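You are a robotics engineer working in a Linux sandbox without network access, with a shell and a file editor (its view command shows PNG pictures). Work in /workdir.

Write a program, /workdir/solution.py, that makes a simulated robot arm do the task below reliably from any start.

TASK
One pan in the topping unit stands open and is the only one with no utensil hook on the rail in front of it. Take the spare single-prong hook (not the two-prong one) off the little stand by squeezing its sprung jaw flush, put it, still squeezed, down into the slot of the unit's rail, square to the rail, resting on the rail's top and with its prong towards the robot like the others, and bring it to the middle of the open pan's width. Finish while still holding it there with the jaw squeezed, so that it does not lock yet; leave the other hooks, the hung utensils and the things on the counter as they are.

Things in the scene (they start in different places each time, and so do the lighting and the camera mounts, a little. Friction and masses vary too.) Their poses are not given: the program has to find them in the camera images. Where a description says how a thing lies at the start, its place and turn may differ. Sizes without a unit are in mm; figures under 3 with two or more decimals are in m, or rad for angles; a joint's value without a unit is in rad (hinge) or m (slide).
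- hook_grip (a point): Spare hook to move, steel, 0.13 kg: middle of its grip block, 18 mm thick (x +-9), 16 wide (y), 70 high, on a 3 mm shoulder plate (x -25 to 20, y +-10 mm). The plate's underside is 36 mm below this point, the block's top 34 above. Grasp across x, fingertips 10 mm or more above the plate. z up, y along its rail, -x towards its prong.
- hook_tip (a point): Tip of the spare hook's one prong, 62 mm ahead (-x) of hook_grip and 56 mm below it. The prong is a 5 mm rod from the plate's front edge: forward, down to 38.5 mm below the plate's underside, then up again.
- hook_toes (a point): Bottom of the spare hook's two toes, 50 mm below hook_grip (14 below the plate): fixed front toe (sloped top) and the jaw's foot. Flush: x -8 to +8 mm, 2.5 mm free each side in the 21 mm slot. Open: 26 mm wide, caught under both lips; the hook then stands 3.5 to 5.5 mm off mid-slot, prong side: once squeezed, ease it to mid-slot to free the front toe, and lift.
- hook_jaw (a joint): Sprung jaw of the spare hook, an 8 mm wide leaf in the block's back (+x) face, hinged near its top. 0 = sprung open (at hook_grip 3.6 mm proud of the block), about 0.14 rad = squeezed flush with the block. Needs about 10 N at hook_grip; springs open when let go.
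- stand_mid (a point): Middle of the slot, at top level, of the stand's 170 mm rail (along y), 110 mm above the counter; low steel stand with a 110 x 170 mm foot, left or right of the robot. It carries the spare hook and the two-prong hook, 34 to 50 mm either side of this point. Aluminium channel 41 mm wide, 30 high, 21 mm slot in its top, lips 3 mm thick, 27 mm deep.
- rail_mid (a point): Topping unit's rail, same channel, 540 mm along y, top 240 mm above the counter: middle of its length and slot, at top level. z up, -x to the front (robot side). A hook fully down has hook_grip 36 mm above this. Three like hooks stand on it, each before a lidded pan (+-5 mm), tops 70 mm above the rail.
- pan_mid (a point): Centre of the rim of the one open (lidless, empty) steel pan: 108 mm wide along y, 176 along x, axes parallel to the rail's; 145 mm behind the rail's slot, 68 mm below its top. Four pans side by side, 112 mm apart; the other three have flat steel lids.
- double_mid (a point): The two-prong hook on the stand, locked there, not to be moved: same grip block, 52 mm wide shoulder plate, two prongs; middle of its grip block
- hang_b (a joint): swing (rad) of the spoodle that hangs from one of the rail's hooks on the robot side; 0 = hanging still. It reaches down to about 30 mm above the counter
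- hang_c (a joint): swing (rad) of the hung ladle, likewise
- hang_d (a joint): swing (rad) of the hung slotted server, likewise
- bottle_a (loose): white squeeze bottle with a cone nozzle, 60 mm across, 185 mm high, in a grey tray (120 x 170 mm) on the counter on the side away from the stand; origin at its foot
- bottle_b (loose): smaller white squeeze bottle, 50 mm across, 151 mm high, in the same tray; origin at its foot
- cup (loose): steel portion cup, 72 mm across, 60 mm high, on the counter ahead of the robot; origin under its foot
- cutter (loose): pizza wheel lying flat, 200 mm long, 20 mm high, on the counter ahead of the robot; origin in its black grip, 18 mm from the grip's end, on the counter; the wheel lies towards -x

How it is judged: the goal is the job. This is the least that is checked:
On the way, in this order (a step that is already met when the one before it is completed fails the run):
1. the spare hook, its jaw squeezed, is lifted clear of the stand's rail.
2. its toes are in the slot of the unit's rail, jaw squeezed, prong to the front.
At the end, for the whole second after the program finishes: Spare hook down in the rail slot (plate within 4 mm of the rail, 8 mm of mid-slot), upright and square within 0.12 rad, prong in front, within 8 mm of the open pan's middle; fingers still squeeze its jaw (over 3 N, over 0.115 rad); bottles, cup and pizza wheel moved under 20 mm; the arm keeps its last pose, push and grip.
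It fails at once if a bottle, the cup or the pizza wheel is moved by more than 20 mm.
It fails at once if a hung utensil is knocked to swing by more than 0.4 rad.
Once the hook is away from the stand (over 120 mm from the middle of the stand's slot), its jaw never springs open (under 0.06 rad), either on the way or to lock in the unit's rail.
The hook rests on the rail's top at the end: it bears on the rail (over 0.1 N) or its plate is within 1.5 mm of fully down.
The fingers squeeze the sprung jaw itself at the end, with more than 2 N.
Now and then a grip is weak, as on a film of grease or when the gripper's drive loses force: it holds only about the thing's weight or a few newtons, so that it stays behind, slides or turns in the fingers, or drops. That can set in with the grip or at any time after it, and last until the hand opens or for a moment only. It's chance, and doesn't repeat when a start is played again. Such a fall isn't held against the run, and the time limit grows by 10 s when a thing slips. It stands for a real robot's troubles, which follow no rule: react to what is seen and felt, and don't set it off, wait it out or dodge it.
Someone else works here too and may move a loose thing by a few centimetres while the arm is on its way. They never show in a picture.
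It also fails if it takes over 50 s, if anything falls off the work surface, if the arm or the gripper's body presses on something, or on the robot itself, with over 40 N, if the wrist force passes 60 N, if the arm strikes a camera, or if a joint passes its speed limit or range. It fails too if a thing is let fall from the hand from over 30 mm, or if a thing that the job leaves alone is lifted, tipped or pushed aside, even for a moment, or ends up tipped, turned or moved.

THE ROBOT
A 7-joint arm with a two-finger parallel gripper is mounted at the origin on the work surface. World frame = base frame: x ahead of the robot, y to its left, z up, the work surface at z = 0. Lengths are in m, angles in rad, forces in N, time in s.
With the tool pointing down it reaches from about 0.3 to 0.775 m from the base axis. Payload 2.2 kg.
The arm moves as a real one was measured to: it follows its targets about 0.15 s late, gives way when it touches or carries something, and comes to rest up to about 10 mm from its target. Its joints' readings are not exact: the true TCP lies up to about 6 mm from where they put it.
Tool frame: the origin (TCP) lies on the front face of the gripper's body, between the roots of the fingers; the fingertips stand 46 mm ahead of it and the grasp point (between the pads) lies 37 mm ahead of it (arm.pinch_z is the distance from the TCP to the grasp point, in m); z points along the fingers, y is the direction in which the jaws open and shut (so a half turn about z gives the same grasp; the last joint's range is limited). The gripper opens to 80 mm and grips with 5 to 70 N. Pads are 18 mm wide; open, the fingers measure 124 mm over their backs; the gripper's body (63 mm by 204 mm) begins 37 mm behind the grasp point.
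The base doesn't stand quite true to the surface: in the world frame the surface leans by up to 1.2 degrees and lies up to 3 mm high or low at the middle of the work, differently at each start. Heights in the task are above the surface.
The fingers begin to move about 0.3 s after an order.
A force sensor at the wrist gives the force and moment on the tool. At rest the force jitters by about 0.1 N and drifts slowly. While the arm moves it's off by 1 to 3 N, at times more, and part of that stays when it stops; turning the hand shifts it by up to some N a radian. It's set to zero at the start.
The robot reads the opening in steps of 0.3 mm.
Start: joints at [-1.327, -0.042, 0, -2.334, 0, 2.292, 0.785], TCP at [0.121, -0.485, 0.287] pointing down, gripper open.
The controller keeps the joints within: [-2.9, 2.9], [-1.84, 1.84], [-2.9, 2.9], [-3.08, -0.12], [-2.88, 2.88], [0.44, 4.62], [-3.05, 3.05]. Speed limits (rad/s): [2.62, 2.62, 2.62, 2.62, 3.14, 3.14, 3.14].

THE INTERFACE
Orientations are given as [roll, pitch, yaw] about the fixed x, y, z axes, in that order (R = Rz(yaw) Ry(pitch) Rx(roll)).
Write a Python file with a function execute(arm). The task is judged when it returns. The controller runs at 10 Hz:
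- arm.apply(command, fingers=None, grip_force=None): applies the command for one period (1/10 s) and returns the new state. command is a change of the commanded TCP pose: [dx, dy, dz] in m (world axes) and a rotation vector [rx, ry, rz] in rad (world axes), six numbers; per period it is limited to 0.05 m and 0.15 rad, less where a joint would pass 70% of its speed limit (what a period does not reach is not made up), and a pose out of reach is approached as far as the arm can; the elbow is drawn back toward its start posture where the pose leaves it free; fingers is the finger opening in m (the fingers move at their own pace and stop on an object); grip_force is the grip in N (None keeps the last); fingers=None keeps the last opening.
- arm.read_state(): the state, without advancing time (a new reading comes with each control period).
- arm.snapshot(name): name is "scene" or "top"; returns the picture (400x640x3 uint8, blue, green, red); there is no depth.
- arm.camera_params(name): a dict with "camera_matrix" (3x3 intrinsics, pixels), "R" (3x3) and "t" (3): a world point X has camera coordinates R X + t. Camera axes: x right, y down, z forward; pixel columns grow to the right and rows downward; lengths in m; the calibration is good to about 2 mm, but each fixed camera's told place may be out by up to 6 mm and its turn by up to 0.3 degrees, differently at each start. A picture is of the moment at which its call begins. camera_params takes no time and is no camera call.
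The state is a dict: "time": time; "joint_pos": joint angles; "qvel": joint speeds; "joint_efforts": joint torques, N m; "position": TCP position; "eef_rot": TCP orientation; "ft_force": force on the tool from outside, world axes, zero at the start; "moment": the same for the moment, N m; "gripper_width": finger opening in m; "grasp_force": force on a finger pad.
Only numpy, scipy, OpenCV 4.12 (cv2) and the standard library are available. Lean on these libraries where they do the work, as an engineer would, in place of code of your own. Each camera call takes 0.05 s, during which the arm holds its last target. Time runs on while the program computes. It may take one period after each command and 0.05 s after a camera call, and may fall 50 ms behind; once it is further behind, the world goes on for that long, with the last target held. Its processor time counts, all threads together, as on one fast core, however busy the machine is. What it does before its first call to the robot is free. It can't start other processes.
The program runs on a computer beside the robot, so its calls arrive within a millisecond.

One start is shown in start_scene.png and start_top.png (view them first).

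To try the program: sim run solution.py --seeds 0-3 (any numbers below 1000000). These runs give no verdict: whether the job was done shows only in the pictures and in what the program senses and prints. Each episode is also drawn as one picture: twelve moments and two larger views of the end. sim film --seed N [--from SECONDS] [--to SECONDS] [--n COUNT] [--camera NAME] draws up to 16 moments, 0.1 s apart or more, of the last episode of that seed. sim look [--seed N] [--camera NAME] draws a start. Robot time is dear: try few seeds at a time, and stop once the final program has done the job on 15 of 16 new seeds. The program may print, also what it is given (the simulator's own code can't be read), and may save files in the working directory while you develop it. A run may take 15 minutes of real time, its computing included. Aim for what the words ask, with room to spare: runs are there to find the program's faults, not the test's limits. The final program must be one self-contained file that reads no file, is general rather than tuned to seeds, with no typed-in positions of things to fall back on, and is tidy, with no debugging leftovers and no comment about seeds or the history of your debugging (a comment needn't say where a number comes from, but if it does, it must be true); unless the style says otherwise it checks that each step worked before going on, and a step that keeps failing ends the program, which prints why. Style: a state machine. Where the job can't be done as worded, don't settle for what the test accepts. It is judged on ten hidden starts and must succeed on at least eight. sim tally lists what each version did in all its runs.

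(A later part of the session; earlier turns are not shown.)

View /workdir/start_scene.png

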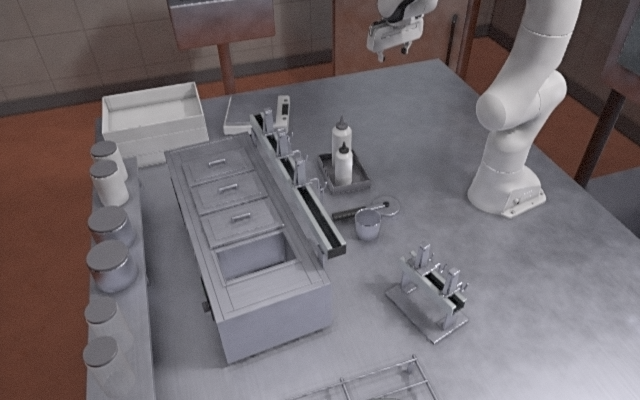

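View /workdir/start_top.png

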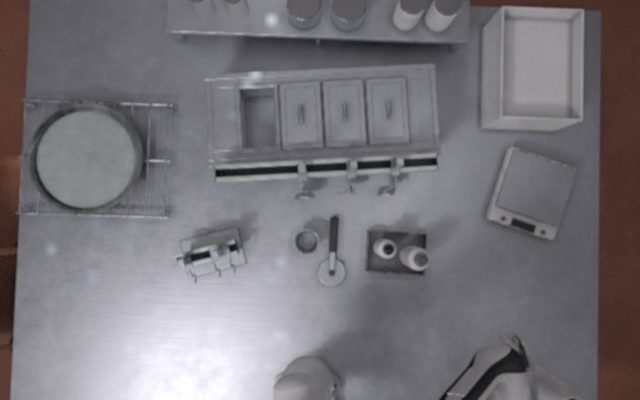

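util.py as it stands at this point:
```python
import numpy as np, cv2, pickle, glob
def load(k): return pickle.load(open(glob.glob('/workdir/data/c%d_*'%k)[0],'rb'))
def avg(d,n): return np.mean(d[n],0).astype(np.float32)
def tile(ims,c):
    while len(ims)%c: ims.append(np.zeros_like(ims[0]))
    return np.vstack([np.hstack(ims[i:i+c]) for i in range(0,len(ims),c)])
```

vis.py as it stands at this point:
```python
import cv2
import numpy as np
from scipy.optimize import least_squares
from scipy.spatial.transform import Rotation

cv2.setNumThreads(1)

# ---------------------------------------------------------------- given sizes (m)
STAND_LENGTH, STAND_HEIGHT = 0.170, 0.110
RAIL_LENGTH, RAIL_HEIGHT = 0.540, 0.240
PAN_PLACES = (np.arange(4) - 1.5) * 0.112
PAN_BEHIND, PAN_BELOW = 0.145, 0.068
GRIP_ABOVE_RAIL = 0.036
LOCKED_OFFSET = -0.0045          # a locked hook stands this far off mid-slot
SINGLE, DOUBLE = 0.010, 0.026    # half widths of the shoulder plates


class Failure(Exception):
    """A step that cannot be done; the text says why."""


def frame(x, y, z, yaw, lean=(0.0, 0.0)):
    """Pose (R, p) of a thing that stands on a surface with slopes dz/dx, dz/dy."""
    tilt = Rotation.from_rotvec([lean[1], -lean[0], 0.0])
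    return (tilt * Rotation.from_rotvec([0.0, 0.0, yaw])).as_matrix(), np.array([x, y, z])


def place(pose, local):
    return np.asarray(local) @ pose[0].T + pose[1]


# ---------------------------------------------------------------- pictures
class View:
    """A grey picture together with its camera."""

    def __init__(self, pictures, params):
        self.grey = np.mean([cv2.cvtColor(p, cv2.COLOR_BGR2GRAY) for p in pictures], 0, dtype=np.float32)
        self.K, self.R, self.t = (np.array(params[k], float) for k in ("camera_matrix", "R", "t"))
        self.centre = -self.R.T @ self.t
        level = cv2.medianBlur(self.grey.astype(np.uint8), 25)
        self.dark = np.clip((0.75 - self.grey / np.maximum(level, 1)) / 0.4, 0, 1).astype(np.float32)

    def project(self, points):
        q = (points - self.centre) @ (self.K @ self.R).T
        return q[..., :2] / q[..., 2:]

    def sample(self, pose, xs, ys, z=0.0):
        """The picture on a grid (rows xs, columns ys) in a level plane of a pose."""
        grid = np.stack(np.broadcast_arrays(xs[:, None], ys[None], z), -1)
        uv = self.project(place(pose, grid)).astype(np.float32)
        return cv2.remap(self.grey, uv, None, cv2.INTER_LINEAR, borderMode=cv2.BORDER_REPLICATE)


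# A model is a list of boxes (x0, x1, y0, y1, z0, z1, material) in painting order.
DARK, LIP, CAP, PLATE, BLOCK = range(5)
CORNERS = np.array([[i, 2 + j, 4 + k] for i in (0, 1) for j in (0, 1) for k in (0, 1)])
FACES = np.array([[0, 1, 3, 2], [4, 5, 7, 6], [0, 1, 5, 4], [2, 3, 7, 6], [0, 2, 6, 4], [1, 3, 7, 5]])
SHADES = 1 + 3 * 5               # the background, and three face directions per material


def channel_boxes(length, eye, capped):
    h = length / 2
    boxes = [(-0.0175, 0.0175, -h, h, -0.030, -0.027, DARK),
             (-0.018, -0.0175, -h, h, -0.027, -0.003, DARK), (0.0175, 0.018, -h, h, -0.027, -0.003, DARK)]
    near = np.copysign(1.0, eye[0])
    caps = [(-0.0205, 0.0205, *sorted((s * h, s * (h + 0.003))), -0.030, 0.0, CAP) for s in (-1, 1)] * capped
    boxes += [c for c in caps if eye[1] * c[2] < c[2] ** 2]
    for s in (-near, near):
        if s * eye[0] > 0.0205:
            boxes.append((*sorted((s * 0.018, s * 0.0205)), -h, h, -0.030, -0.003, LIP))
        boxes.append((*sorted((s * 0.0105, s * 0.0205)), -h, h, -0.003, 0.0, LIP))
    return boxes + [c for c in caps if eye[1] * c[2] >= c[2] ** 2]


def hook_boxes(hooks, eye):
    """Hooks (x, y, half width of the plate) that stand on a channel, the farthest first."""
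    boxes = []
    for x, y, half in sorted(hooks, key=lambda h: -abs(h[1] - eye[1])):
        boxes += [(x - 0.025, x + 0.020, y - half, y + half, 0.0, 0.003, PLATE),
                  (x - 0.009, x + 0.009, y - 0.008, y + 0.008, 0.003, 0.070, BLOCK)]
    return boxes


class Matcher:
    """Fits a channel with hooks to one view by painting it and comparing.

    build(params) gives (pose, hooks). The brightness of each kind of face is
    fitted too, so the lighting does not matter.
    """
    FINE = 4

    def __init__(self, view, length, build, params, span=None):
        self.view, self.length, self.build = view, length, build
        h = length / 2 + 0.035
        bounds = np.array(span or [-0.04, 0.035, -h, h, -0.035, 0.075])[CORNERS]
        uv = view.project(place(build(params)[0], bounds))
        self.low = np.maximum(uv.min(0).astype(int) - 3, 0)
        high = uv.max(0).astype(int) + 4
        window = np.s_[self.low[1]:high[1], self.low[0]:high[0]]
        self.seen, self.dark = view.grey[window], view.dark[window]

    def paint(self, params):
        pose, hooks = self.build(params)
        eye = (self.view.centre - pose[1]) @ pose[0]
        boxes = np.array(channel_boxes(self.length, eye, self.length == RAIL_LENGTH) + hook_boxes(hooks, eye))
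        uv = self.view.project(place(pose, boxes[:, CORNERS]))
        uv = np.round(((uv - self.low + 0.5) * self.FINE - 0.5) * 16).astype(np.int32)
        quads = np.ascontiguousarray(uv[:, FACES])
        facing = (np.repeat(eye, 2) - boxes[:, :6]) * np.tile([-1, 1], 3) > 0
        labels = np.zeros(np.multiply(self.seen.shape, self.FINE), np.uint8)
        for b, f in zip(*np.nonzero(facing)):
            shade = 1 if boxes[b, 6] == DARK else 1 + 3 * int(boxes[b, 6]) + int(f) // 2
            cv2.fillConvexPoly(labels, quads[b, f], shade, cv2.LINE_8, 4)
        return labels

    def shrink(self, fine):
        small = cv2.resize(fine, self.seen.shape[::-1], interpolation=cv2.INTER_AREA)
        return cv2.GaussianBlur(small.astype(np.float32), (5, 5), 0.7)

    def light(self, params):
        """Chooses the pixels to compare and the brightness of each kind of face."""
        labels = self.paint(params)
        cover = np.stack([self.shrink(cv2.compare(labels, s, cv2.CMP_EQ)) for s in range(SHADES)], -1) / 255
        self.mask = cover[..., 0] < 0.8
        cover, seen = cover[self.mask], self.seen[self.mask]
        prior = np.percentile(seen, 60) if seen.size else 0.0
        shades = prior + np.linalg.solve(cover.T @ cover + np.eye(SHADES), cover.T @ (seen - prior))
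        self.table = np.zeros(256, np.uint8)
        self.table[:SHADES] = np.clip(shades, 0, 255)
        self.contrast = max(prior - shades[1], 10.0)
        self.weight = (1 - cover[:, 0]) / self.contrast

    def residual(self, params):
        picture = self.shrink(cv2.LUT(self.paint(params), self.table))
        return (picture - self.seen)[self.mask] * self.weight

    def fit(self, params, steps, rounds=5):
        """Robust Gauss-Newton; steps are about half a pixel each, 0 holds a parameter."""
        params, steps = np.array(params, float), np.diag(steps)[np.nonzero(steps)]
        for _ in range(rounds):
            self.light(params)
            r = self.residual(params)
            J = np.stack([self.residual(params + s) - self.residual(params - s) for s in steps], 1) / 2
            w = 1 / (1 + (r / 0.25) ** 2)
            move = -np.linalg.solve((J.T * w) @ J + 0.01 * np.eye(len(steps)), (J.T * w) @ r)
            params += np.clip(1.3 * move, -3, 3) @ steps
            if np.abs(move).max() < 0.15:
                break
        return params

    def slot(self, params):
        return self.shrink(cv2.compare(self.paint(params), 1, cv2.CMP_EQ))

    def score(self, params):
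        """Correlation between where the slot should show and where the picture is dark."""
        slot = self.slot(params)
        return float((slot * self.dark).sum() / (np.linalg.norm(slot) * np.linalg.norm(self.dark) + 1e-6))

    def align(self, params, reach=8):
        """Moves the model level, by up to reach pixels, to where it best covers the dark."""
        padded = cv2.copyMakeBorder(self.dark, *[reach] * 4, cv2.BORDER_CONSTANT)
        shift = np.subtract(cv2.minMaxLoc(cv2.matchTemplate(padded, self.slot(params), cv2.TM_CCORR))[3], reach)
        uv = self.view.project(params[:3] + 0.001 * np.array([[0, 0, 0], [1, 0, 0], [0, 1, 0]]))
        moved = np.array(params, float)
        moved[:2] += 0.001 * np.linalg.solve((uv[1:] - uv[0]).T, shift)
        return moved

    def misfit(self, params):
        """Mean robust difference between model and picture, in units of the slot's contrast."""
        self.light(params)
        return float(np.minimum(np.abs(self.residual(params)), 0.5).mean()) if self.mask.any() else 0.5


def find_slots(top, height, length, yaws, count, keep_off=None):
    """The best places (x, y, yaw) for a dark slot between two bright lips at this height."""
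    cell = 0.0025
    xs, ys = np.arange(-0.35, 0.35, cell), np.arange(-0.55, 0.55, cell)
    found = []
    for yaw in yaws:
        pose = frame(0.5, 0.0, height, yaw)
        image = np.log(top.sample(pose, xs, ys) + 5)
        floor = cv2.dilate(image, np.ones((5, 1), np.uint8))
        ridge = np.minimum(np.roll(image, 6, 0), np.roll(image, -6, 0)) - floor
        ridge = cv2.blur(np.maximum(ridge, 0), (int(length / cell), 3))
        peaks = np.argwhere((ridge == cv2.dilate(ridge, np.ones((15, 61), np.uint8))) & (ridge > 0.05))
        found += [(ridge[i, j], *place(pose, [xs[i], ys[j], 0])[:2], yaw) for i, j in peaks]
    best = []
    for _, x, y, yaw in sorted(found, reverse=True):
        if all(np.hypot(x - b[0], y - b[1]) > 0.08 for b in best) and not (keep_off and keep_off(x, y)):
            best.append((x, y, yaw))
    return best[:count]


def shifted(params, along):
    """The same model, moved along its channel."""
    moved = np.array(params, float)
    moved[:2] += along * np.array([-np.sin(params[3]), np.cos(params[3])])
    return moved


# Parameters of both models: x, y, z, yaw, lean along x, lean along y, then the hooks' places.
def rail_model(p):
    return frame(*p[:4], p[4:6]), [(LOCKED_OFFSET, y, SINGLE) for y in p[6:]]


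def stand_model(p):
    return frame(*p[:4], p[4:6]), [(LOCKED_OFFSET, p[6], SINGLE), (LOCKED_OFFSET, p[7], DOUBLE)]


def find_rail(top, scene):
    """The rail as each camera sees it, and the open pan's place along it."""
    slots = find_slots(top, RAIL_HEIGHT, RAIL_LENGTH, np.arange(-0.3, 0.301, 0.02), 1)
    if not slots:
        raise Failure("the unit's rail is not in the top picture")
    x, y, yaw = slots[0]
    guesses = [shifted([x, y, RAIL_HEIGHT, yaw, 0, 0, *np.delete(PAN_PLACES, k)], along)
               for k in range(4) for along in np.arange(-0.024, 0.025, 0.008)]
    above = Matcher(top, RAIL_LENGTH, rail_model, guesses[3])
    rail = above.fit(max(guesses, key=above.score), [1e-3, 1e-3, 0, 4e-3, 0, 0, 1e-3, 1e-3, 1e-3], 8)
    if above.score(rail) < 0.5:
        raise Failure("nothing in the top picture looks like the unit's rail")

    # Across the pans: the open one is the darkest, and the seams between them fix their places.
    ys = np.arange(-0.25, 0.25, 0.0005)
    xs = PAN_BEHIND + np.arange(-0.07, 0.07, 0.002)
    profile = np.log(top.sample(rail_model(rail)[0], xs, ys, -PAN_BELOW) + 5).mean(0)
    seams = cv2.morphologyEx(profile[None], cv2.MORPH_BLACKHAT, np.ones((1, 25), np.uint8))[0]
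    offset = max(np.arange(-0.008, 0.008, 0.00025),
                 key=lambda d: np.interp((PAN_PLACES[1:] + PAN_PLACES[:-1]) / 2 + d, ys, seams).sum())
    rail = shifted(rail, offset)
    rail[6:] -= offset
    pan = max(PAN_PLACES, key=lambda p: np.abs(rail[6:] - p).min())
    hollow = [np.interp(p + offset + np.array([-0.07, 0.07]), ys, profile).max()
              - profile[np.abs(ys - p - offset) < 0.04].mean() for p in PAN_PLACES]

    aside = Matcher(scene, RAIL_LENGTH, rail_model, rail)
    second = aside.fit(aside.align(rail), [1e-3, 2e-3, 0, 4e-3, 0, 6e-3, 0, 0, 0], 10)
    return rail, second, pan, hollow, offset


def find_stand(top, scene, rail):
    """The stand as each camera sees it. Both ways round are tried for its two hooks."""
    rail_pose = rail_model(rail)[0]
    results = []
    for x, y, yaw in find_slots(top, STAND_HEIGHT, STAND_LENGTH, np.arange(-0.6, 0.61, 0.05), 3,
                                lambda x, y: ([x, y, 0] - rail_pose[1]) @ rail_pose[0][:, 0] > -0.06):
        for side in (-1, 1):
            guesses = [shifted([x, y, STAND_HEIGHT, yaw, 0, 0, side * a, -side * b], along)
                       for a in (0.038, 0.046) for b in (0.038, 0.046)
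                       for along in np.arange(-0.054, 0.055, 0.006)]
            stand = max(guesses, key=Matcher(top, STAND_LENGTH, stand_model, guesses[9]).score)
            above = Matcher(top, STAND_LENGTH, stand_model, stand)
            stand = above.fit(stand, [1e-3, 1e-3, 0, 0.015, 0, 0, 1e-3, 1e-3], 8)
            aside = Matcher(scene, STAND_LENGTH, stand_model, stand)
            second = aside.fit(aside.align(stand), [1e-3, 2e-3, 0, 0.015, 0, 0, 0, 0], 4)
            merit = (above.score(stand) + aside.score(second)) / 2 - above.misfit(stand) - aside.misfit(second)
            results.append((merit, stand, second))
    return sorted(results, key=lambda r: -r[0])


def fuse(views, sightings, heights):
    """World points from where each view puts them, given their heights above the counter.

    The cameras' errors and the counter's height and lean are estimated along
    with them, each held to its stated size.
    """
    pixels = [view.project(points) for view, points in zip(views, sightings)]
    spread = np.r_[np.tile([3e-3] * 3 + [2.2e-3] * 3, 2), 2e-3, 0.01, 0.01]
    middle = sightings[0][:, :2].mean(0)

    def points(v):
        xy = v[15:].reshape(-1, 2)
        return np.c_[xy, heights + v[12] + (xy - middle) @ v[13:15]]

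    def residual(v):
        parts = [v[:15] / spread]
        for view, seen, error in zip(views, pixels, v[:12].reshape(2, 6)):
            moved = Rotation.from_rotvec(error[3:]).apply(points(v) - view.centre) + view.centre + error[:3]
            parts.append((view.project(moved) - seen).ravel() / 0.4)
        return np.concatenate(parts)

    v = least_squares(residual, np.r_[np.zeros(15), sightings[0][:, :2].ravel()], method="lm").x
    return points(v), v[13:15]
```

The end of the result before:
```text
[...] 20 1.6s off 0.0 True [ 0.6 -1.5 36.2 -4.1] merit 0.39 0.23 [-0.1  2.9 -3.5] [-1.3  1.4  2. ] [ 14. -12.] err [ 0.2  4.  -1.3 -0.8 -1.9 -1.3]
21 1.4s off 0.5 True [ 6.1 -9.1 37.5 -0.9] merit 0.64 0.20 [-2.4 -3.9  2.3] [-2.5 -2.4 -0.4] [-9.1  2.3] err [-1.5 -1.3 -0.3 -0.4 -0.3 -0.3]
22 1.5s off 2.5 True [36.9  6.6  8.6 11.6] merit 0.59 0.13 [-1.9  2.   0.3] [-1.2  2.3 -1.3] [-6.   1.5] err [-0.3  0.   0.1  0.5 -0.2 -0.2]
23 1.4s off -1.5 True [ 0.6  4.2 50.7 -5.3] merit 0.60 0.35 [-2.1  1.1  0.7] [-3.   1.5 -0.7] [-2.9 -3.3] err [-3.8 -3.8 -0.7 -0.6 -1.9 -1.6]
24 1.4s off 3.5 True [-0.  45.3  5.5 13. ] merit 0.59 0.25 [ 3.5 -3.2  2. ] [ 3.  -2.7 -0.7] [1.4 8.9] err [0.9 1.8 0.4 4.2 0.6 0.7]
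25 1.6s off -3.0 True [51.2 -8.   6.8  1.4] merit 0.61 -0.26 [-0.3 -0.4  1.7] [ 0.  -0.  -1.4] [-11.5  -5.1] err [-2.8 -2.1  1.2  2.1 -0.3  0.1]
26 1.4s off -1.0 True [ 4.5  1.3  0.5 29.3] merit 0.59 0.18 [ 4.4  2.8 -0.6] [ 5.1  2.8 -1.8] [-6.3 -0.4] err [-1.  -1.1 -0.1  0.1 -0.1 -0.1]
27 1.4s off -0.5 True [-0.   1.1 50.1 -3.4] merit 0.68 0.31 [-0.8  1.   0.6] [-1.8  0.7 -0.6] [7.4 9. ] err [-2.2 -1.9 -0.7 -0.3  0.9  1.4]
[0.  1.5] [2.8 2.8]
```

```bash
cd /workdir; cat > t2.py <<'E'
from util import *
from vis import *
import sys
F=pickle.load(open('fits.pkl','rb'))
ims=[]
def show(m,p,z):
    m.light(p); a=m.shrink(cv2.LUT(m.paint(p),m.table))
    s=200/np.percentile(m.seen,98)
    o=np.hstack([m.seen*s,a*s]); o=cv2.resize(o,None,fx=z,fy=z,interpolation=cv2.INTER_CUBIC).clip(0,255).astype(np.uint8)
    c=np.zeros((760,660),np.uint8); o=o[:760,:660]; c[:o.shape[0],:o.shape[1]]=o; return c
for k in map(int,sys.argv[1:]):
    d=load(k); sc=View(d['scene'],d['scene_p']); r2=F[k][2]
    ims.append(show(Matcher(sc,RAIL_LENGTH,rail_model,r2),r2,3.5)); print(r2[:6]-F[k][0][:6])
cv2.imwrite('pics/a.png',tile(ims,3))
E
python3 t2.py 10 12 14 15 16 19
```

View /workdir/pics/a.png

```text
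[ 0.0029416  -0.00359122  0.          0.00361683  0.         -0.01776585]
[ 0.00406941  0.02401556  0.         -0.00857935  0.          0.0241403 ]
[ 0.00043032  0.00794586  0.         -0.00698145  0.          0.01110311]
[-0.00353279  0.00680553  0.         -0.00317954  0.          0.0202491 ]
[ 0.00741171  0.00807279  0.         -0.00562241  0.          0.01523032]
[-0.00710278 -0.01102501  0.          0.00510873  0.         -0.01200868]
```

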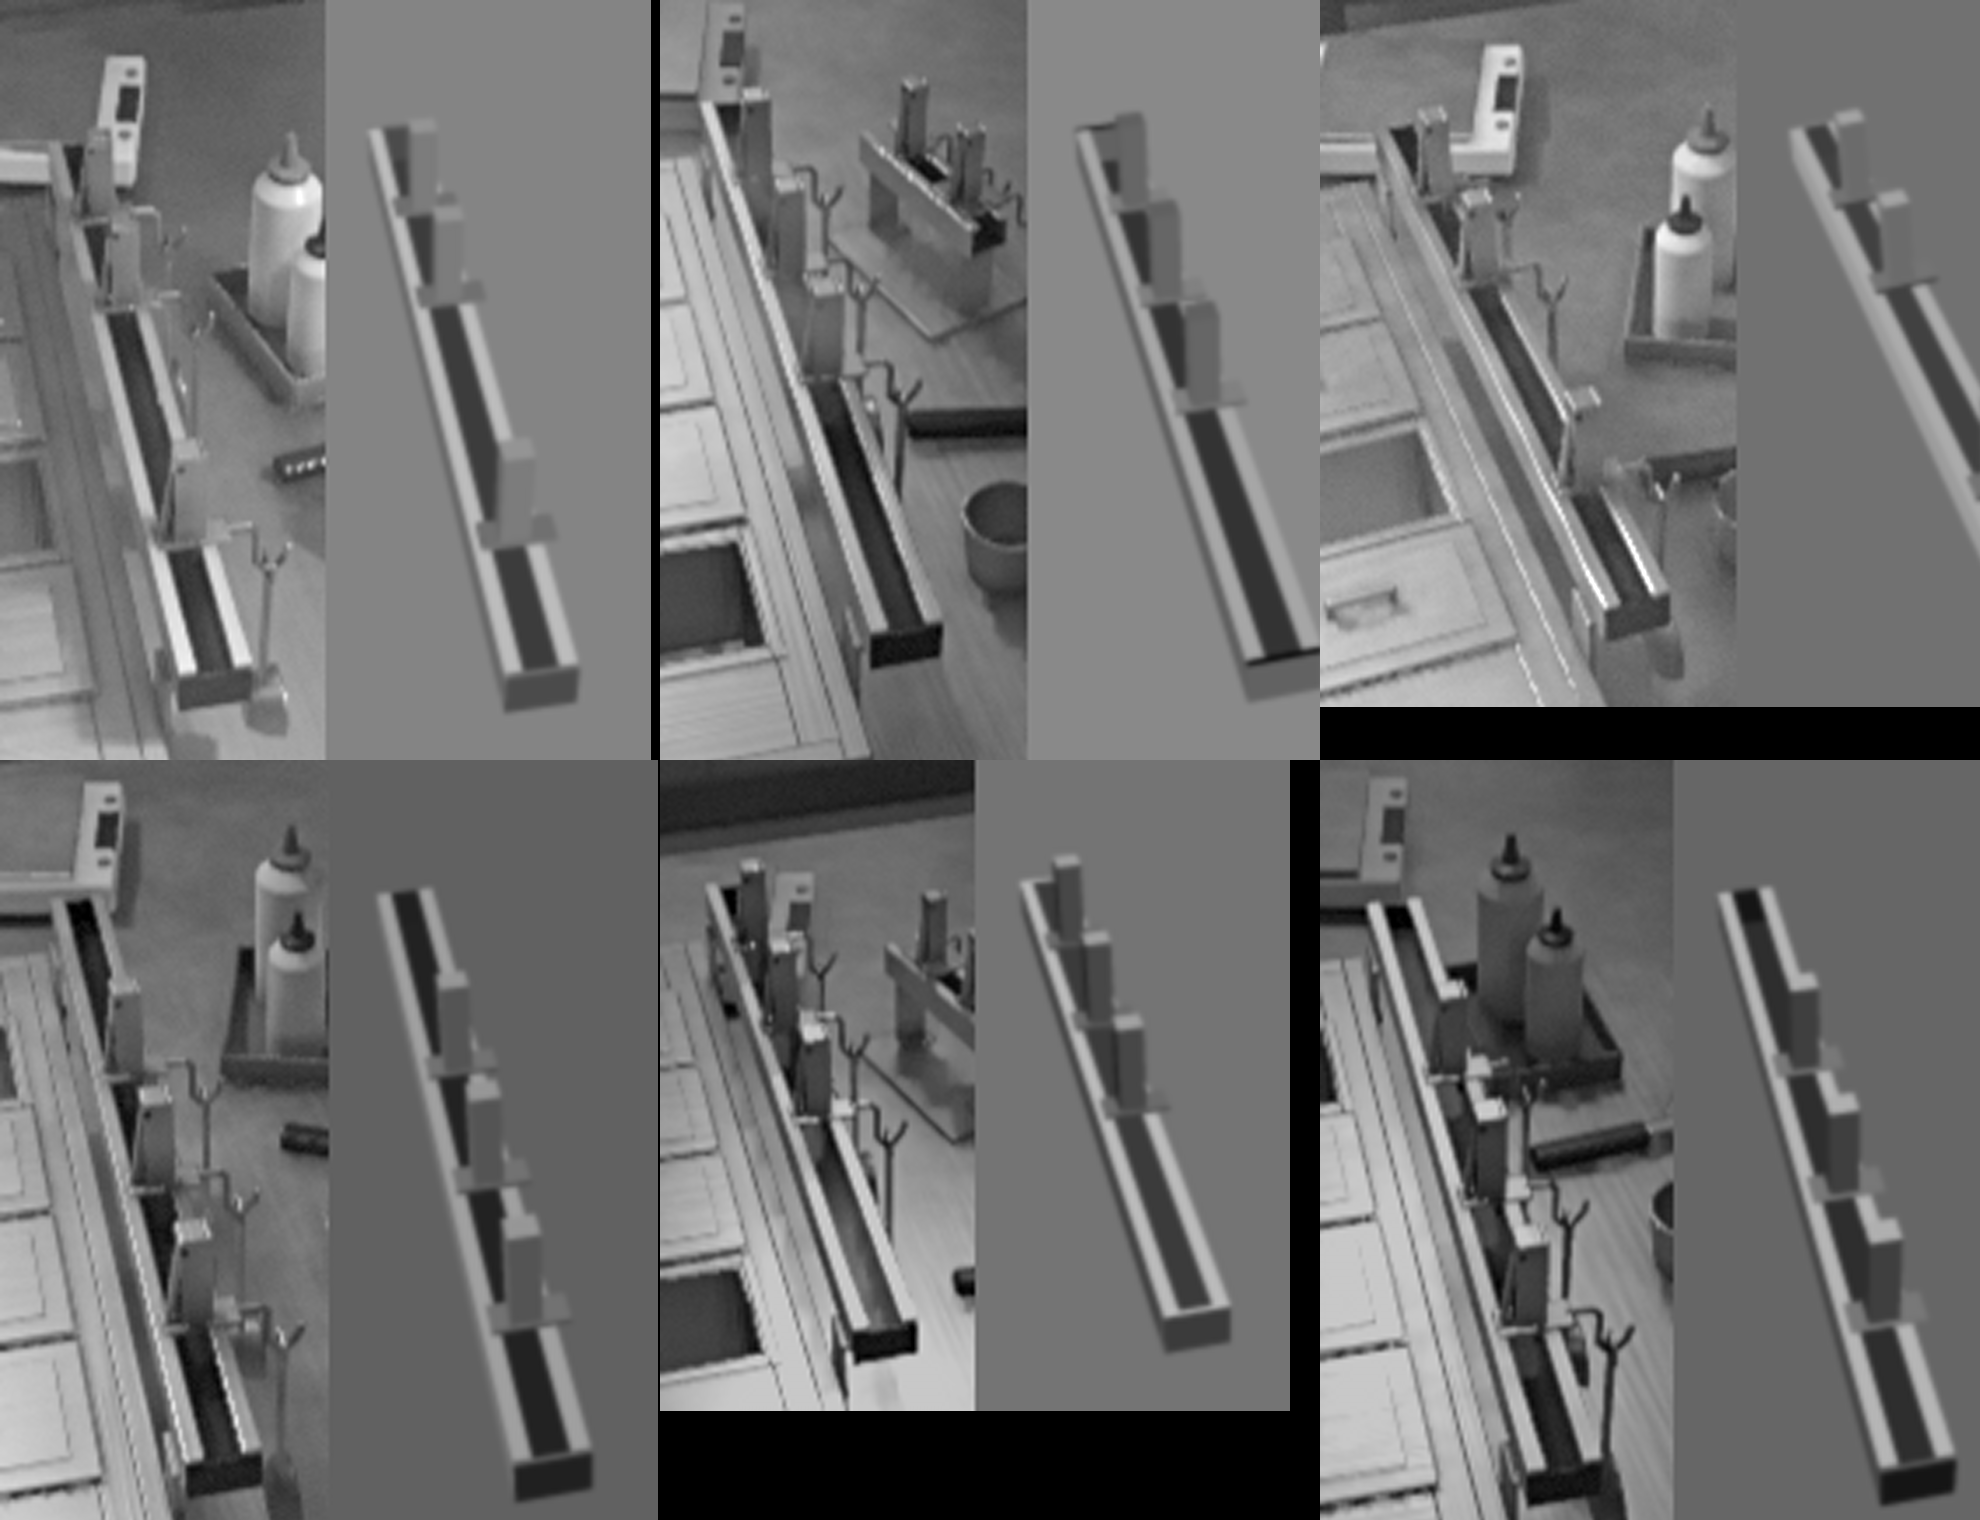

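```bash
cd /workdir; cat > t3.py <<'E'
from util import *
from vis import *
from scipy.ndimage import gaussian_filter1d
np.set_printoptions(precision=1,suppress=True,linewidth=170)
F=pickle.load(open('fits.pkl','rb'))
ims=[];RR=[]
for k in range(28):
    d=load(k); sc=View(d['scene'],d['scene_p']); rail=F[k][0]
    m=Matcher(sc,RAIL_LENGTH,rail_model,rail)
    ys=np.arange(-0.3,0.3,0.0005); xs=np.arange(-0.007,0.0071,0.001)
    r=m.fit(m.align(rail),[1e-3,0,0,4e-3,0,0,0,0,0],4)
    def prof(r): 
        im=sc.sample(rail_model(r)[0],xs,ys,0.001); return im,-gaussian_filter1d(np.log(im.mean(0)+10),3,order=1)
    im,g=prof(r)
    e=rail[6:]+0.01
    best=max(((np.interp(e*(1+s)+o,ys,g).sum(),o,s) for o in np.arange(-.035,.035,.001) for s in np.arange(-.03,.031,.005)))
    p=e*(1+best[2])+best[1]
    q=np.array([ys[w][g[w].argmax()] for w in [np.abs(ys-x)<0.004 for x in p]])
    c=np.polyfit(e,q,1); res=(q-np.polyval(c,e))*1e3; RR.append(res)
    print(k,'%.1f %.1f'%(c[1]*1e3,(c[0]-1)*1e3),res,np.interp(q,ys,g)*100)
    v=cv2.cvtColor(cv2.resize((sc.sample(rail_model(r)[0],np.arange(-.02,.02,.001),ys,0.001)*1.4).clip(0,255).astype(np.uint8),(1200,50)),cv2.COLOR_GRAY2BGR)
    for x in q: cv2.line(v,(int((x+.3)*2000),0),(int((x+.3)*2000),14),(0,0,255))
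    ims.append(v)
print(np.std(RR)*3**.5)
cv2.imwrite('pics/a.png',np.vstack(ims))
E
python3 t3.py
```

View /workdir/pics/a.png

```text
0 6.6 -25.3 [ 0.3 -0.4  0.1] [5.7 5.6 6.5]
1 7.6 -6.2 [ 0.1 -0.2  0.1] [7.4 7.7 6.1]
2 8.9 -34.8 [ 0.  -0.1  0.1] [ 7.3  9.8 10.3]
3 6.2 -12.3 [ 0.1 -0.1  0. ] [5.1 5.5 6.9]
4 17.0 13.1 [ 0.1 -0.3  0.2] [2.5 3.6 3.7]
5 7.9 -18.0 [ 0.1 -0.2  0.1] [7.5 8.6 9.2]
6 8.1 -7.8 [ 0.1 -0.2  0.2] [2.9 3.9 5.5]
7 19.7 -24.9 [ 0.1 -0.2  0.1] [4.8 5.7 5.3]
8 15.0 2.3 [-0.3  0.5 -0.2] [4.  3.3 4.4]
9 0.8 -11.4 [-0.1  0.1 -0.1] [ 7.7  9.2 10.1]
10 16.2 -11.8 [ 0.1 -0.1  0. ] [3.5 4.  4.9]
11 5.4 5.5 [-0.7  1.  -0.3] [5.  5.9 6.2]
12 -32.7 13.1 [-1.3  2.6 -1.3] [0.4 0.2 2.6]
13 6.6 -10.3 [ 0. -0.  0.] [ 8.9 10.6 11.3]
14 11.3 -6.5 [ 0.5 -0.8  0.3] [2.6 2.5 2.1]
15 18.1 -37.6 [ 0.2 -0.4  0.2] [5.4 6.4 4.2]
16 21.6 1.7 [ 1.1 -2.3  1.2] [ 2.7 -0.   4.7]
17 9.5 -16.1 [ 0.3 -0.5  0.2] [ 6.9  8.  10.4]
18 3.0 -16.0 [-0.3  0.4 -0.2] [2.4 3.9 3.3]
19 21.6 -7.3 [ 0.3 -0.7  0.4] [4.4 1.5 7.7]
20 13.0 5.4 [ 0. -0.  0.] [3.9 5.7 5.1]
21 9.9 1.4 [-0.5  0.7 -0.2] [6.  7.2 7.7]
22 11.5 -3.1 [ 0.  -0.1  0. ] [3.9 4.3 4.1]
23 7.3 2.3 [-0.2  0.4 -0.1] [3.4 4.7 4.1]
24 7.7 -25.9 [ 0.  -0.1  0.1] [7.5 8.1 8.7]
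25 13.8 2.3 [-0.3  0.5 -0.3] [4.7 6.1 6. ]
26 5.6 -8.3 [-0.1  0.1 -0.1] [4.5 5.2 5.2]
27 8.7 -26.8 [ 0.5 -0.7  0.2] [5.1 5.5 7.9]
0.9550725414856573
```

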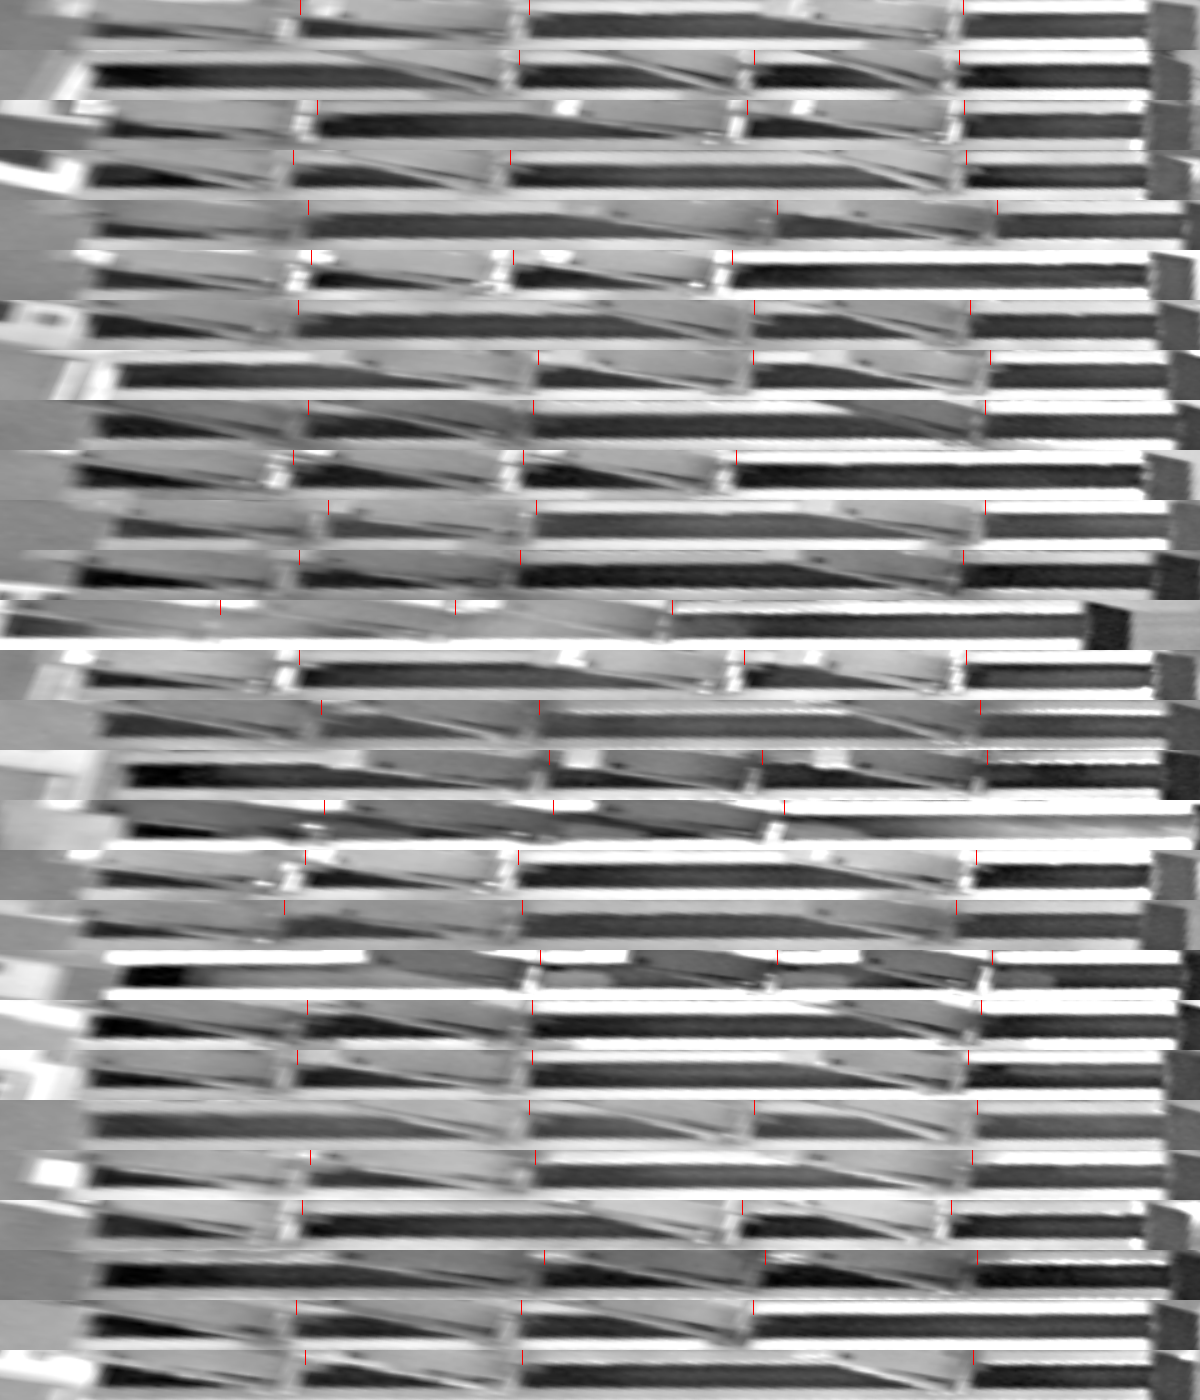

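```bash
cd /workdir; python3 - <<'E'
s=open('vis.py').read()
s=s[:s.index('def fuse')]
s=s.replace('''import cv2
import numpy as np
from scipy.optimize import least_squares
''','''"""Moves the spare hook from its stand into the unit's rail, in front of the open pan.

The cameras find the stand, the rail and the pan. The last millimetres across
the slots and in height are found by touch; the place along the rail is checked
in the scene picture against the hooks that already stand there.

Axes of a channel (stand or rail): x across the slot, away from the robot;
y along the slot; z up; origin in the middle of the slot at top level.
"""
import cv2
import numpy as np
from scipy.interpolate import PchipInterpolator
from scipy.ndimage import gaussian_filter1d
''')
s=s.replace('''GRIP_ABOVE_RAIL = 0.036
''','''HOOK_TOP = 0.070                 # top of the grip block above the channel
TOE_DEPTH = 0.014                # toes below the shoulder plate
PRONG_DEPTH = 0.0385             # prong below the shoulder plate
BLOCK_THICKNESS = 0.018
FRONT_STOP = -0.0055             # the farthest a hook can stand off mid-slot, prong side
''')
s=s.replace('''    def __init__(self, view, length, build, params, span=None):''','''    def __init__(self, view, length, build, params):''').replace("span or ","")
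s=s.replace('''    def __init__(self, pictures, params):
''','''    def __init__(self, arm, name, count=2):
        pictures, params = [arm.snapshot(name) for _ in range(count)], arm.camera_params(name)
''')
s=s.replace('''def find_rail(top, scene):
    """The rail as each camera sees it, and''','''def find_rail(top):
    """The rail's parameters, and''')
a=s.index("\n    aside = Matcher(scene, RAIL_LENGTH"); b=s.index("def find_stand")
s=s[:a]+'''    if PAN_PLACES[np.argmax(hollow)] != pan:
        raise Failure("the pan without a hook does not look open")
    return rail, pan


'''+s[b:]
s=s.replace('''    return sorted(results, key=lambda r: -r[0])
''','''    merit, stand, second = max(results, key=lambda r: r[0], default=(-1, None, None))
    if merit < 0.2:
        raise Failure("no stand with a spare hook is in the pictures")
    return stand, second
''')
s+='''def spare_hook_top(stand):
    return place(stand_model(stand)[0], [LOCKED_OFFSET, stand[6], HOOK_TOP])


def triangulate(views, points):
    """The point nearest to each view's line of sight and to the points' stated height."""
    rows, values = [[0.0, 0.0, 1.0]], [points[0][2]]
    for view, point in zip(views, points):
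        ray = (point - view.centre) / np.linalg.norm(point - view.centre)
        across = np.eye(3) - np.outer(ray, ray)
        rows += list(across)
        values += list(across @ point)
    return np.linalg.lstsq(np.array(rows), np.array(values), rcond=None)[0]


class Ruler:
    """Reads a hook's place along the rail in the scene picture.

    The near edge of a shoulder plate stands out against the dark slot. The edges
    of the three standing hooks, whose places the top camera gave, set the scale.
    """
    YS = np.arange(-0.3, 0.3, 0.00025)
    CLEAR = 0.01                 # least steepness of an edge that is trusted

    def __init__(self, scene, rail):
        matcher = Matcher(scene, RAIL_LENGTH, rail_model, rail)
        guess = max((rail + np.eye(9)[0] * dx for dx in np.arange(-0.02, 0.021, 0.002)), key=matcher.score)
        self.pose = rail_model(matcher.fit(guess, [1e-3, 0, 0, 4e-3, 0, 0, 0, 0, 0], 4))[0]
        edges, places = self.edges(scene), rail[6:]
        expected = max((places * scale + SINGLE + shift for shift in np.arange(-0.022, 0.026, 0.001)
                        for scale in np.arange(0.97, 1.031, 0.005)),
                       key=lambda ys: np.interp(ys, self.YS, edges).sum())
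        found, steepness = np.array([self.peak(edges, y, 0.004) for y in expected]).T
        self.line = np.polyfit(places, found, 1)
        self.usable = steepness.min() > self.CLEAR and np.abs(np.polyval(self.line, places) - found).max() < 0.0015

    def edges(self, scene):
        profile = scene.sample(self.pose, np.arange(-0.002, 0.0081, 0.001), self.YS, 0.001).mean(0)
        return -gaussian_filter1d(np.log(profile + 10), 6, order=1)

    def peak(self, edges, near, reach):
        i = np.argmax(np.where(np.abs(self.YS - near) < reach, edges, -np.inf))
        return self.YS[i], edges[i]

    def offset(self, scene, wanted):
        """How far the held hook stands from the wanted place, or None if its edge does not show."""
        expected = np.polyval(self.line, wanted)
        found, steepness = self.peak(self.edges(scene), expected, 0.016)
        return (found - expected) / self.line[0] if self.usable and steepness > self.CLEAR else None


# ---------------------------------------------------------------- the arm
GRIP_FORCE = 60.0
OPENING = 0.052
LEVER = 0.25                     # from the point the wrist's moment is read about to the hook's toes


class GripLost(Exception):
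    """The fingers no longer hold the jaw flush."""


class Hand:
    """Commands the arm and reads it in the axes of the channel being worked at."""

    def __init__(self, arm):
        self.arm, self.state = arm, arm.read_state()
        self.pose = self.last_position = None
        self.bias = np.zeros(3)  # commanded minus reached position when last at rest
        self.force_zero, self.moment_zero = np.zeros(3), np.zeros(3)
        self.holding = False

    def work_at(self, pose):
        self.pose = pose
        self.upright = Rotation.from_matrix(pose[0]) * Rotation.from_euler("xyz", [np.pi, 0.0, np.pi / 2])

    def local(self, point):
        return (point - self.pose[1]) @ self.pose[0]

    @property
    def position(self):
        return self.local(self.state["position"])

    @property
    def orientation(self):
        return Rotation.from_euler("xyz", self.state["eef_rot"])

    @property
    def support(self):
        """Upward force on the hand."""
        return (self.state["ft_force"] - self.force_zero)[2]

    @property
    def side_force(self):
        """Force on the toes across the slot; the moment shows it with less drift than the force."""
        return -((self.state["moment"] - self.moment_zero) @ self.pose[0])[1] / LEVER

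    @property
    def sinking(self):
        """Descent during the last period."""
        return self.last_position[2] - self.state["position"][2]

    @property
    def squeezing(self):
        return (abs(self.state["gripper_width"] - BLOCK_THICKNESS) < 0.0022
                and self.state["grasp_force"] > 0.3 * GRIP_FORCE)

    def apply(self, move=(0, 0, 0), turn=(0, 0, 0), **fingers):
        self.last_position = self.state["position"]
        self.state = self.arm.apply(np.r_[move, turn], **fingers)
        if self.holding and not self.squeezing:
            self.holding = False
            raise GripLost

    def tare(self):
        readings = []
        for _ in range(2):
            self.apply()
            readings.append((self.state["ft_force"], self.state["moment"]))
        self.force_zero, self.moment_zero = np.mean(readings, 0)

    def travel(self, waypoints, seconds, turn=(0, 0, 0)):
        """A smooth move by way of waypoints, given as world offsets from the present command."""
        points = np.vstack([np.zeros(3), waypoints])
        along = np.r_[0, np.cumsum(np.linalg.norm(np.diff(points, axis=0), axis=1) + 1e-6)]
        u = np.linspace(0, 1, int(np.ceil(seconds * 10)) + 1)
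        u = u * u * (3 - 2 * u)
        path = PchipInterpolator(along / along[-1], points)(u)
        for move, share in zip(np.diff(path, axis=0), np.diff(u)):
            self.apply(move, share * np.asarray(turn))

    def servo(self, goal, rate=(None, None, None), level=False):
        """One period of closing in on goal; an axis with a rate moves the command by that instead."""
        move = np.clip(0.28 * (np.asarray(goal) - self.position), -0.003, 0.003)
        move = [m if r is None else r for m, r in zip(move, rate)]
        turn = 0.25 * (self.upright * self.orientation.inv()).as_rotvec() * level
        self.apply(self.pose[0] @ move, turn)

    def settle(self, goal):
        """Comes to rest in free space at goal, upright."""
        for _ in range(2):
            self.apply()
        for _ in range(30):
            self.servo(goal, level=True)
            if (np.abs(goal - self.position) < [0.001, 0.001, 0.003]).all() \\
                    and (self.upright * self.orientation.inv()).magnitude() < 0.006:
                return
        raise Failure("the arm does not settle at its target")

    def press(self, force):
        """The rate along z that brings the downward push to force."""
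        return float(np.clip(0.0004 * (self.support - force), -0.002, 0.002))

    def touch_down(self, goal, speed=0.0022):
        """Sinks towards goal until something bears the hand. False if nothing does."""
        for _ in range(80):
            self.servo(goal, (None, None, -speed))
            if self.support > 8 or (self.support > 2.5 and self.sinking < 0.3 * speed):
                return True
            if self.position[2] < goal[2]:
                break
        return False

    def feel_mid_slot(self):
        """Brings the held hook against the slot's front lip; gives mid-slot from that, or None."""
        start = self.position
        for _ in range(30):
            self.servo(start, (-0.0016, None, self.press(2)))
            if self.side_force > 4.5 and abs((self.state["position"] - self.last_position) @ self.pose[0][:, 0]) < 0.0005:
                return self.position[0] - FRONT_STOP
            if self.position[0] < start[0] + 2 * FRONT_STOP - 0.004:
                break
        return None

    def slide(self, x, y, force=2.0):
        """Slides the hook on the channel's top, bearing lightly on it. False if it does not get there."""
        arrived = 0
        for _ in range(35):
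            self.servo([x, y, 0], (None, None, self.press(force)))
            arrived = arrived + 1 if np.abs(self.position[:2] - [x, y]).max() < 0.0009 else 0
            if arrived == 2:
                return True
            if abs(self.side_force) > 12:
                break
        return False


# ---------------------------------------------------------------- the job
class Job:
    """The state machine. Each state is a method that returns the next state."""
    TRIES = 4
    ON_LIP = -0.009              # toes set down this far off mid-slot stand on the front lip

    def __init__(self, arm):
        self.arm, self.hand = arm, Hand(arm)
        self.visits = {}

    def run(self):
        state, reason = self.look, "start"
        while state:
            name = state.__name__
            self.visits[name] = self.visits.get(name, 0) + 1
            if self.visits[name] > self.TRIES:
                raise Failure(f"step '{name}' was tried {self.TRIES} times ({self.reason})")
            try:
                state = state()
            except GripLost:
                state = self.retry(self.recover, f"the grip gave way in step '{name}'")

    def retry(self, state, reason):
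        self.reason = reason
        print(f"{self.hand.state['time']:.1f} s: {reason}")
        return state

    def look(self):
        top, scene = View(self.arm, "top"), View(self.arm, "scene")
        rail, self.pan = find_rail(top)
        stand, second = find_stand(top, scene, rail)
        self.ruler = Ruler(scene, rail)
        # The top camera's error, as the second line of sight shows it, holds for the rail as well.
        hook = triangulate((top, scene), (spare_hook_top(stand), spare_hook_top(second)))
        error = hook - spare_hook_top(stand)
        self.stand = frame(*(stand[:3] + error), stand[3])
        self.rail = frame(*(rail[:3] + error * [1, 1, 0]), rail[3])
        self.hook = np.array([LOCKED_OFFSET, stand[6], HOOK_TOP])
        self.hand.work_at(self.stand)
        return self.approach

    def approach(self):
        hand = self.hand
        hand.apply(fingers=OPENING, grip_force=GRIP_FORCE)
        hover = self.hook + [0, 0, 0.065]
        end = place(self.stand, hover) - hand.state["position"]
        turn = hand.upright.as_euler("xyz")[2] - hand.state["eef_rot"][2]
        hand.travel([[*(0.85 * end[:2]), 0.03], end], 3.0, [0, 0, turn])
        hand.settle(hover)
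        return self.straddle

    def straddle(self):
        """Lowers the open fingers either side of the block until the palm meets its top."""
        hand = self.hand
        hand.tare()
        fast = self.hook[2] + 0.018
        for _ in range(20):
            if hand.position[2] < fast + 0.012 or hand.support > 5:
                break
            hand.servo(self.hook, (None, None, -0.005))
        if not hand.touch_down(self.hook - [0, 0, 0.016]):
            raise Failure("the spare hook is not on the stand where it was seen")
        if hand.position[2] > self.hook[2] + 0.018:
            raise Failure("the fingers came down on something beside the spare hook")
        self.hook[2] = hand.position[2]
        return self.squeeze

    def squeeze(self):
        hand = self.hand
        for _ in range(15):
            hand.apply([0, 0, hand.press(3)], fingers=0.0, grip_force=GRIP_FORCE)
            if hand.squeezing:
                hand.holding = True
                return self.free_toes
        return self.retry(self.release, "the jaw did not close flush")

    def release(self):
        """Lets the hook lock in the stand again and rises for a fresh grip."""
        hand = self.hand
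        hand.holding = False
        for _ in range(7):
            hand.apply(fingers=OPENING)
        hover = self.hook + [0, 0, 0.02]
        hand.travel([place(self.stand, hover) - hand.state["position"]], 0.6)
        hand.settle(hover)
        return self.straddle

    def free_toes(self):
        hand = self.hand
        self.mid_slot = hand.feel_mid_slot()
        if self.mid_slot is None or not hand.slide(self.mid_slot, self.hook[1]):
            return self.retry(self.release, "the hook could not be eased to mid-slot")
        return self.lift

    def lift(self):
        hand = self.hand
        goal = np.array([self.mid_slot, self.hook[1], self.hook[2] + TOE_DEPTH + 0.004])
        for _ in range(30):
            hand.servo(goal, (None, None, 0.0025))
            if hand.support < -9:
                break
            if hand.position[2] > goal[2]:
                return self.carry
        hand.touch_down(np.r_[goal[:2], self.hook[2] - 0.005])
        return self.retry(self.release, "a toe stayed caught under the stand's lip")

    def carry(self):
        hand = self.hand
        here = hand.state["position"]
        self.landing = np.array([self.ON_LIP, self.pan, HOOK_TOP + TOE_DEPTH])
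        hover = self.landing + [0, 0, 0.04]
        end = place(self.rail, hover) - here
        high = RAIL_HEIGHT + 2 * HOOK_TOP + PRONG_DEPTH + 0.03 - here[2]
        hand.work_at(self.rail)
        turn = (hand.upright * hand.orientation.inv()).as_rotvec()
        hand.travel([[0, 0, 0.13], [*(0.5 * end[:2]), high], [*end[:2], high - 0.02], end], 4.0, turn)
        hand.settle(hover)
        hand.tare()
        return self.land

    def land(self):
        """Sets the toes down on the rail's front lip, which gives the rail's height."""
        hand = self.hand
        if not hand.touch_down(self.landing - [0, 0, 0.032]):
            raise Failure("the rail is not where it was seen")
        return self.seek_slot

    def seek_slot(self):
        """Slides the toes back over the lip until they drop into the slot."""
        hand = self.hand
        start = hand.position
        for _ in range(45):
            hand.servo(start, (0.0012, None, hand.press(4)))
            if hand.position[2] < start[2] - 0.002:
                hand.touch_down(np.array([hand.position[0] + 0.001, start[1], start[2] - 2 * TOE_DEPTH]))
                return self.centre
            if hand.side_force < -7:
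                return self.centre
            if hand.position[0] > start[0] + 0.022:
                break
        return self.retry(self.back_off, "the toes did not drop into the slot")

    def back_off(self):
        hand = self.hand
        hover = np.r_[self.landing[:2], hand.position[2] + 0.025]
        hand.travel([[0, 0, 0.03]], 0.8)
        hand.settle(hover)
        hand.tare()
        return self.land

    def centre(self):
        hand = self.hand
        self.mid_slot = hand.feel_mid_slot()
        if self.mid_slot is None or not hand.slide(self.mid_slot, self.landing[1]):
            return self.retry(self.back_off, "the hook does not sit in the slot")
        return self.align

    def align(self):
        hand = self.hand
        offset = self.ruler.offset(View(self.arm, "scene"), self.pan)
        print("offset", offset)
        if offset is None or abs(offset) < 0.002:
            return self.rest
        hand.slide(self.mid_slot, hand.position[1] - offset)
        return self.align

    def rest(self):
        hand = self.hand
        for _ in range(8):
            hand.apply([0, 0, hand.press(6)])
        print("done")

    def recover(self):
        raise Failure("lost")


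def execute(arm):
    try:
        Job(arm).run()
    except Failure as failure:
        print("Stopped:", failure)
'''
open('solution.py','w').write(s)
E
cat > dev.py <<'E'
import os,pickle,sys
exec(open('/workdir/solution.py').read())
TRUTH=os.path.exists('/workdir/TRUTH')
def execute(arm):
    L=[];cur=[''];pics=[]
    class W:
        pinch_z=arm.pinch_z
        read_state=staticmethod(arm.read_state);camera_params=staticmethod(arm.camera_params)
        def snapshot(s,n):
            p=arm.snapshot(n); pics.append((n,cur[0],p)); return p
        def apply(s,c,**k):
            st=arm.apply(c,**k); h=job.hand; h.state=st; s.c=getattr(s,'c',P0)+np.array(c[:3])
            f=lambda v,m=1,n=1:' '.join('%6.*f'%(n,x*m) for x in v)
            L.append('%5.1f %-9s c %s | p %s | r %s | Fz %5.1f Fx %5.1f F %s| M %s | w %.1f g %.1f'%(st['time'],cur[0],f(h.local(s.c),1e3),f(h.position,1e3),f((h.orientation*h.upright.inv()).as_rotvec()@h.pose[0],1e3,0),h.support,h.side_force,f((st['ft_force']-h.force_zero)@h.pose[0]),f((st['moment']-h.moment_zero)@h.pose[0],1,2),st['gripper_width']*1e3,st['grasp_force']))
            return st
    P0=arm.read_state()['position']
    job=Job(W()); T=[]
    def wrap(n):
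        f=getattr(job,n)
        def g():
            cur[0]=n; T.append('%s@%.1f'%(n,job.hand.state['time']))
            r=f()
            if n in('free_toes','centre') and job.mid_slot is not None: T.append('[mid %.1f z %.1f]'%(job.mid_slot*1e3,job.hand.position[2]*1e3-70))
            return r
        g.__name__=n; setattr(job,n,g)
    for n,v in list(vars(Job).items()):
        if callable(v) and v.__code__.co_argcount==1 and n not in('run','__init__'): wrap(n)
    ok=False
    try: job.run(); ok=True
    except Failure as e: print('Stopped:',e)
    finally:
        print(' '.join(T)); print(L[-1])
        k=len(os.listdir('/workdir/logs'))//2; name='/workdir/logs/%03d_%d'%(k,os.getpid())
        open(name+'.txt','w').write('\n'.join(L)+'\n'); pickle.dump((pics,{n:arm.camera_params(n) for n in('top','scene')}),open(name+'.pkl','wb')); print(name)
    if TRUTH and ok:
        h=job.hand; h.holding=False
        for i in range(8): h.apply(fingers=0.06)
        h.travel([[0,0,0.1],[-0.25,-0.3 if job.pan>0 else 0.35,0.1]],2.0)
        top=View(arm,'top',3)
        class A0:
            i=iter([p for n,c,p in pics if n=='top'])
            def snapshot(s,n): return next(s.i)
            camera_params=staticmethod(arm.camera_params)
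        rail,pan=find_rail(View(A0(),'top'))
        p=np.r_[rail,pan]; m=Matcher(top,RAIL_LENGTH,rail_model,p); p=m.fit(p,[0]*9+[1e-3],15)
        print('TRUE y error %.1f mm'%((p[9]-pan)*1e3), 'pan',pan)
E
mkdir -p logs; touch TRUTH; sim run dev.py --seeds 0-1
```

```text
seed 0: ran (30.37 s, 1.72 s of it while the program computed)
  peaks (forces smoothed over 0.04 s; joint_speed as a share of its limit): {'wrist_N': 6.7, 'joint_speed': 0.4}
  printed:
    offset -0.0018267729556609173
    done
    look@0.0 approach@0.0 straddle@5.4 squeeze@7.7 free_toes@8.4 [mid -0.3 z 0.7] lift@12.2 carry@13.6 land@18.6 seek_slot@20.4 centre@21.9 [mid -0.8 z 6.1] align@24.8 rest@24.8
     25.7 rest      c    5.6   57.8   70.4 | p    0.3   56.2   76.0 | r    -15    -25     -1 | Fz   6.1 Fx  -1.6 F   -1.1    0.0    6.1| M   0.02   0.40  -0.01 | w 17.2 g 61.8
    /workdir/logs/001_8360
    TRUE y error -0.8 mm pan 0.056
seed 1: ran (29.96 s, 2.01 s of it while the program computed)
  peaks (forces smoothed over 0.04 s; joint_speed as a share of its limit): {'wrist_N': 6.48, 'joint_speed': 0.39}
  printed:
    offset 0.01572859410169504
    offset -0.0016678107164121026
    done
    look@0.0 approach@0.0 straddle@5.7 squeeze@7.8 free_toes@8.5 [mid 0.8 z 4.6] lift@11.2 carry@12.5 land@17.7 seek_slot@19.7 centre@20.5 [mid -3.7 z 3.3] align@23.4 align@24.3 rest@24.3
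     25.2 rest      c    0.2 -186.8   67.7 | p   -3.3 -184.7   73.2 | r     14    -40     -5 | Fz   6.0 Fx  -1.1 F   -0.6    0.5    6.0| M   0.03   0.27   0.01 | w 17.2 g 59.7
    /workdir/logs/000_8361
    TRUE y error -12.9 mm pan -0.168
seed 0 drawn, picture: /workdir/pics/film_31_0.png
seed 1 drawn, picture: /workdir/pics/film_31_1.png
2 run
```

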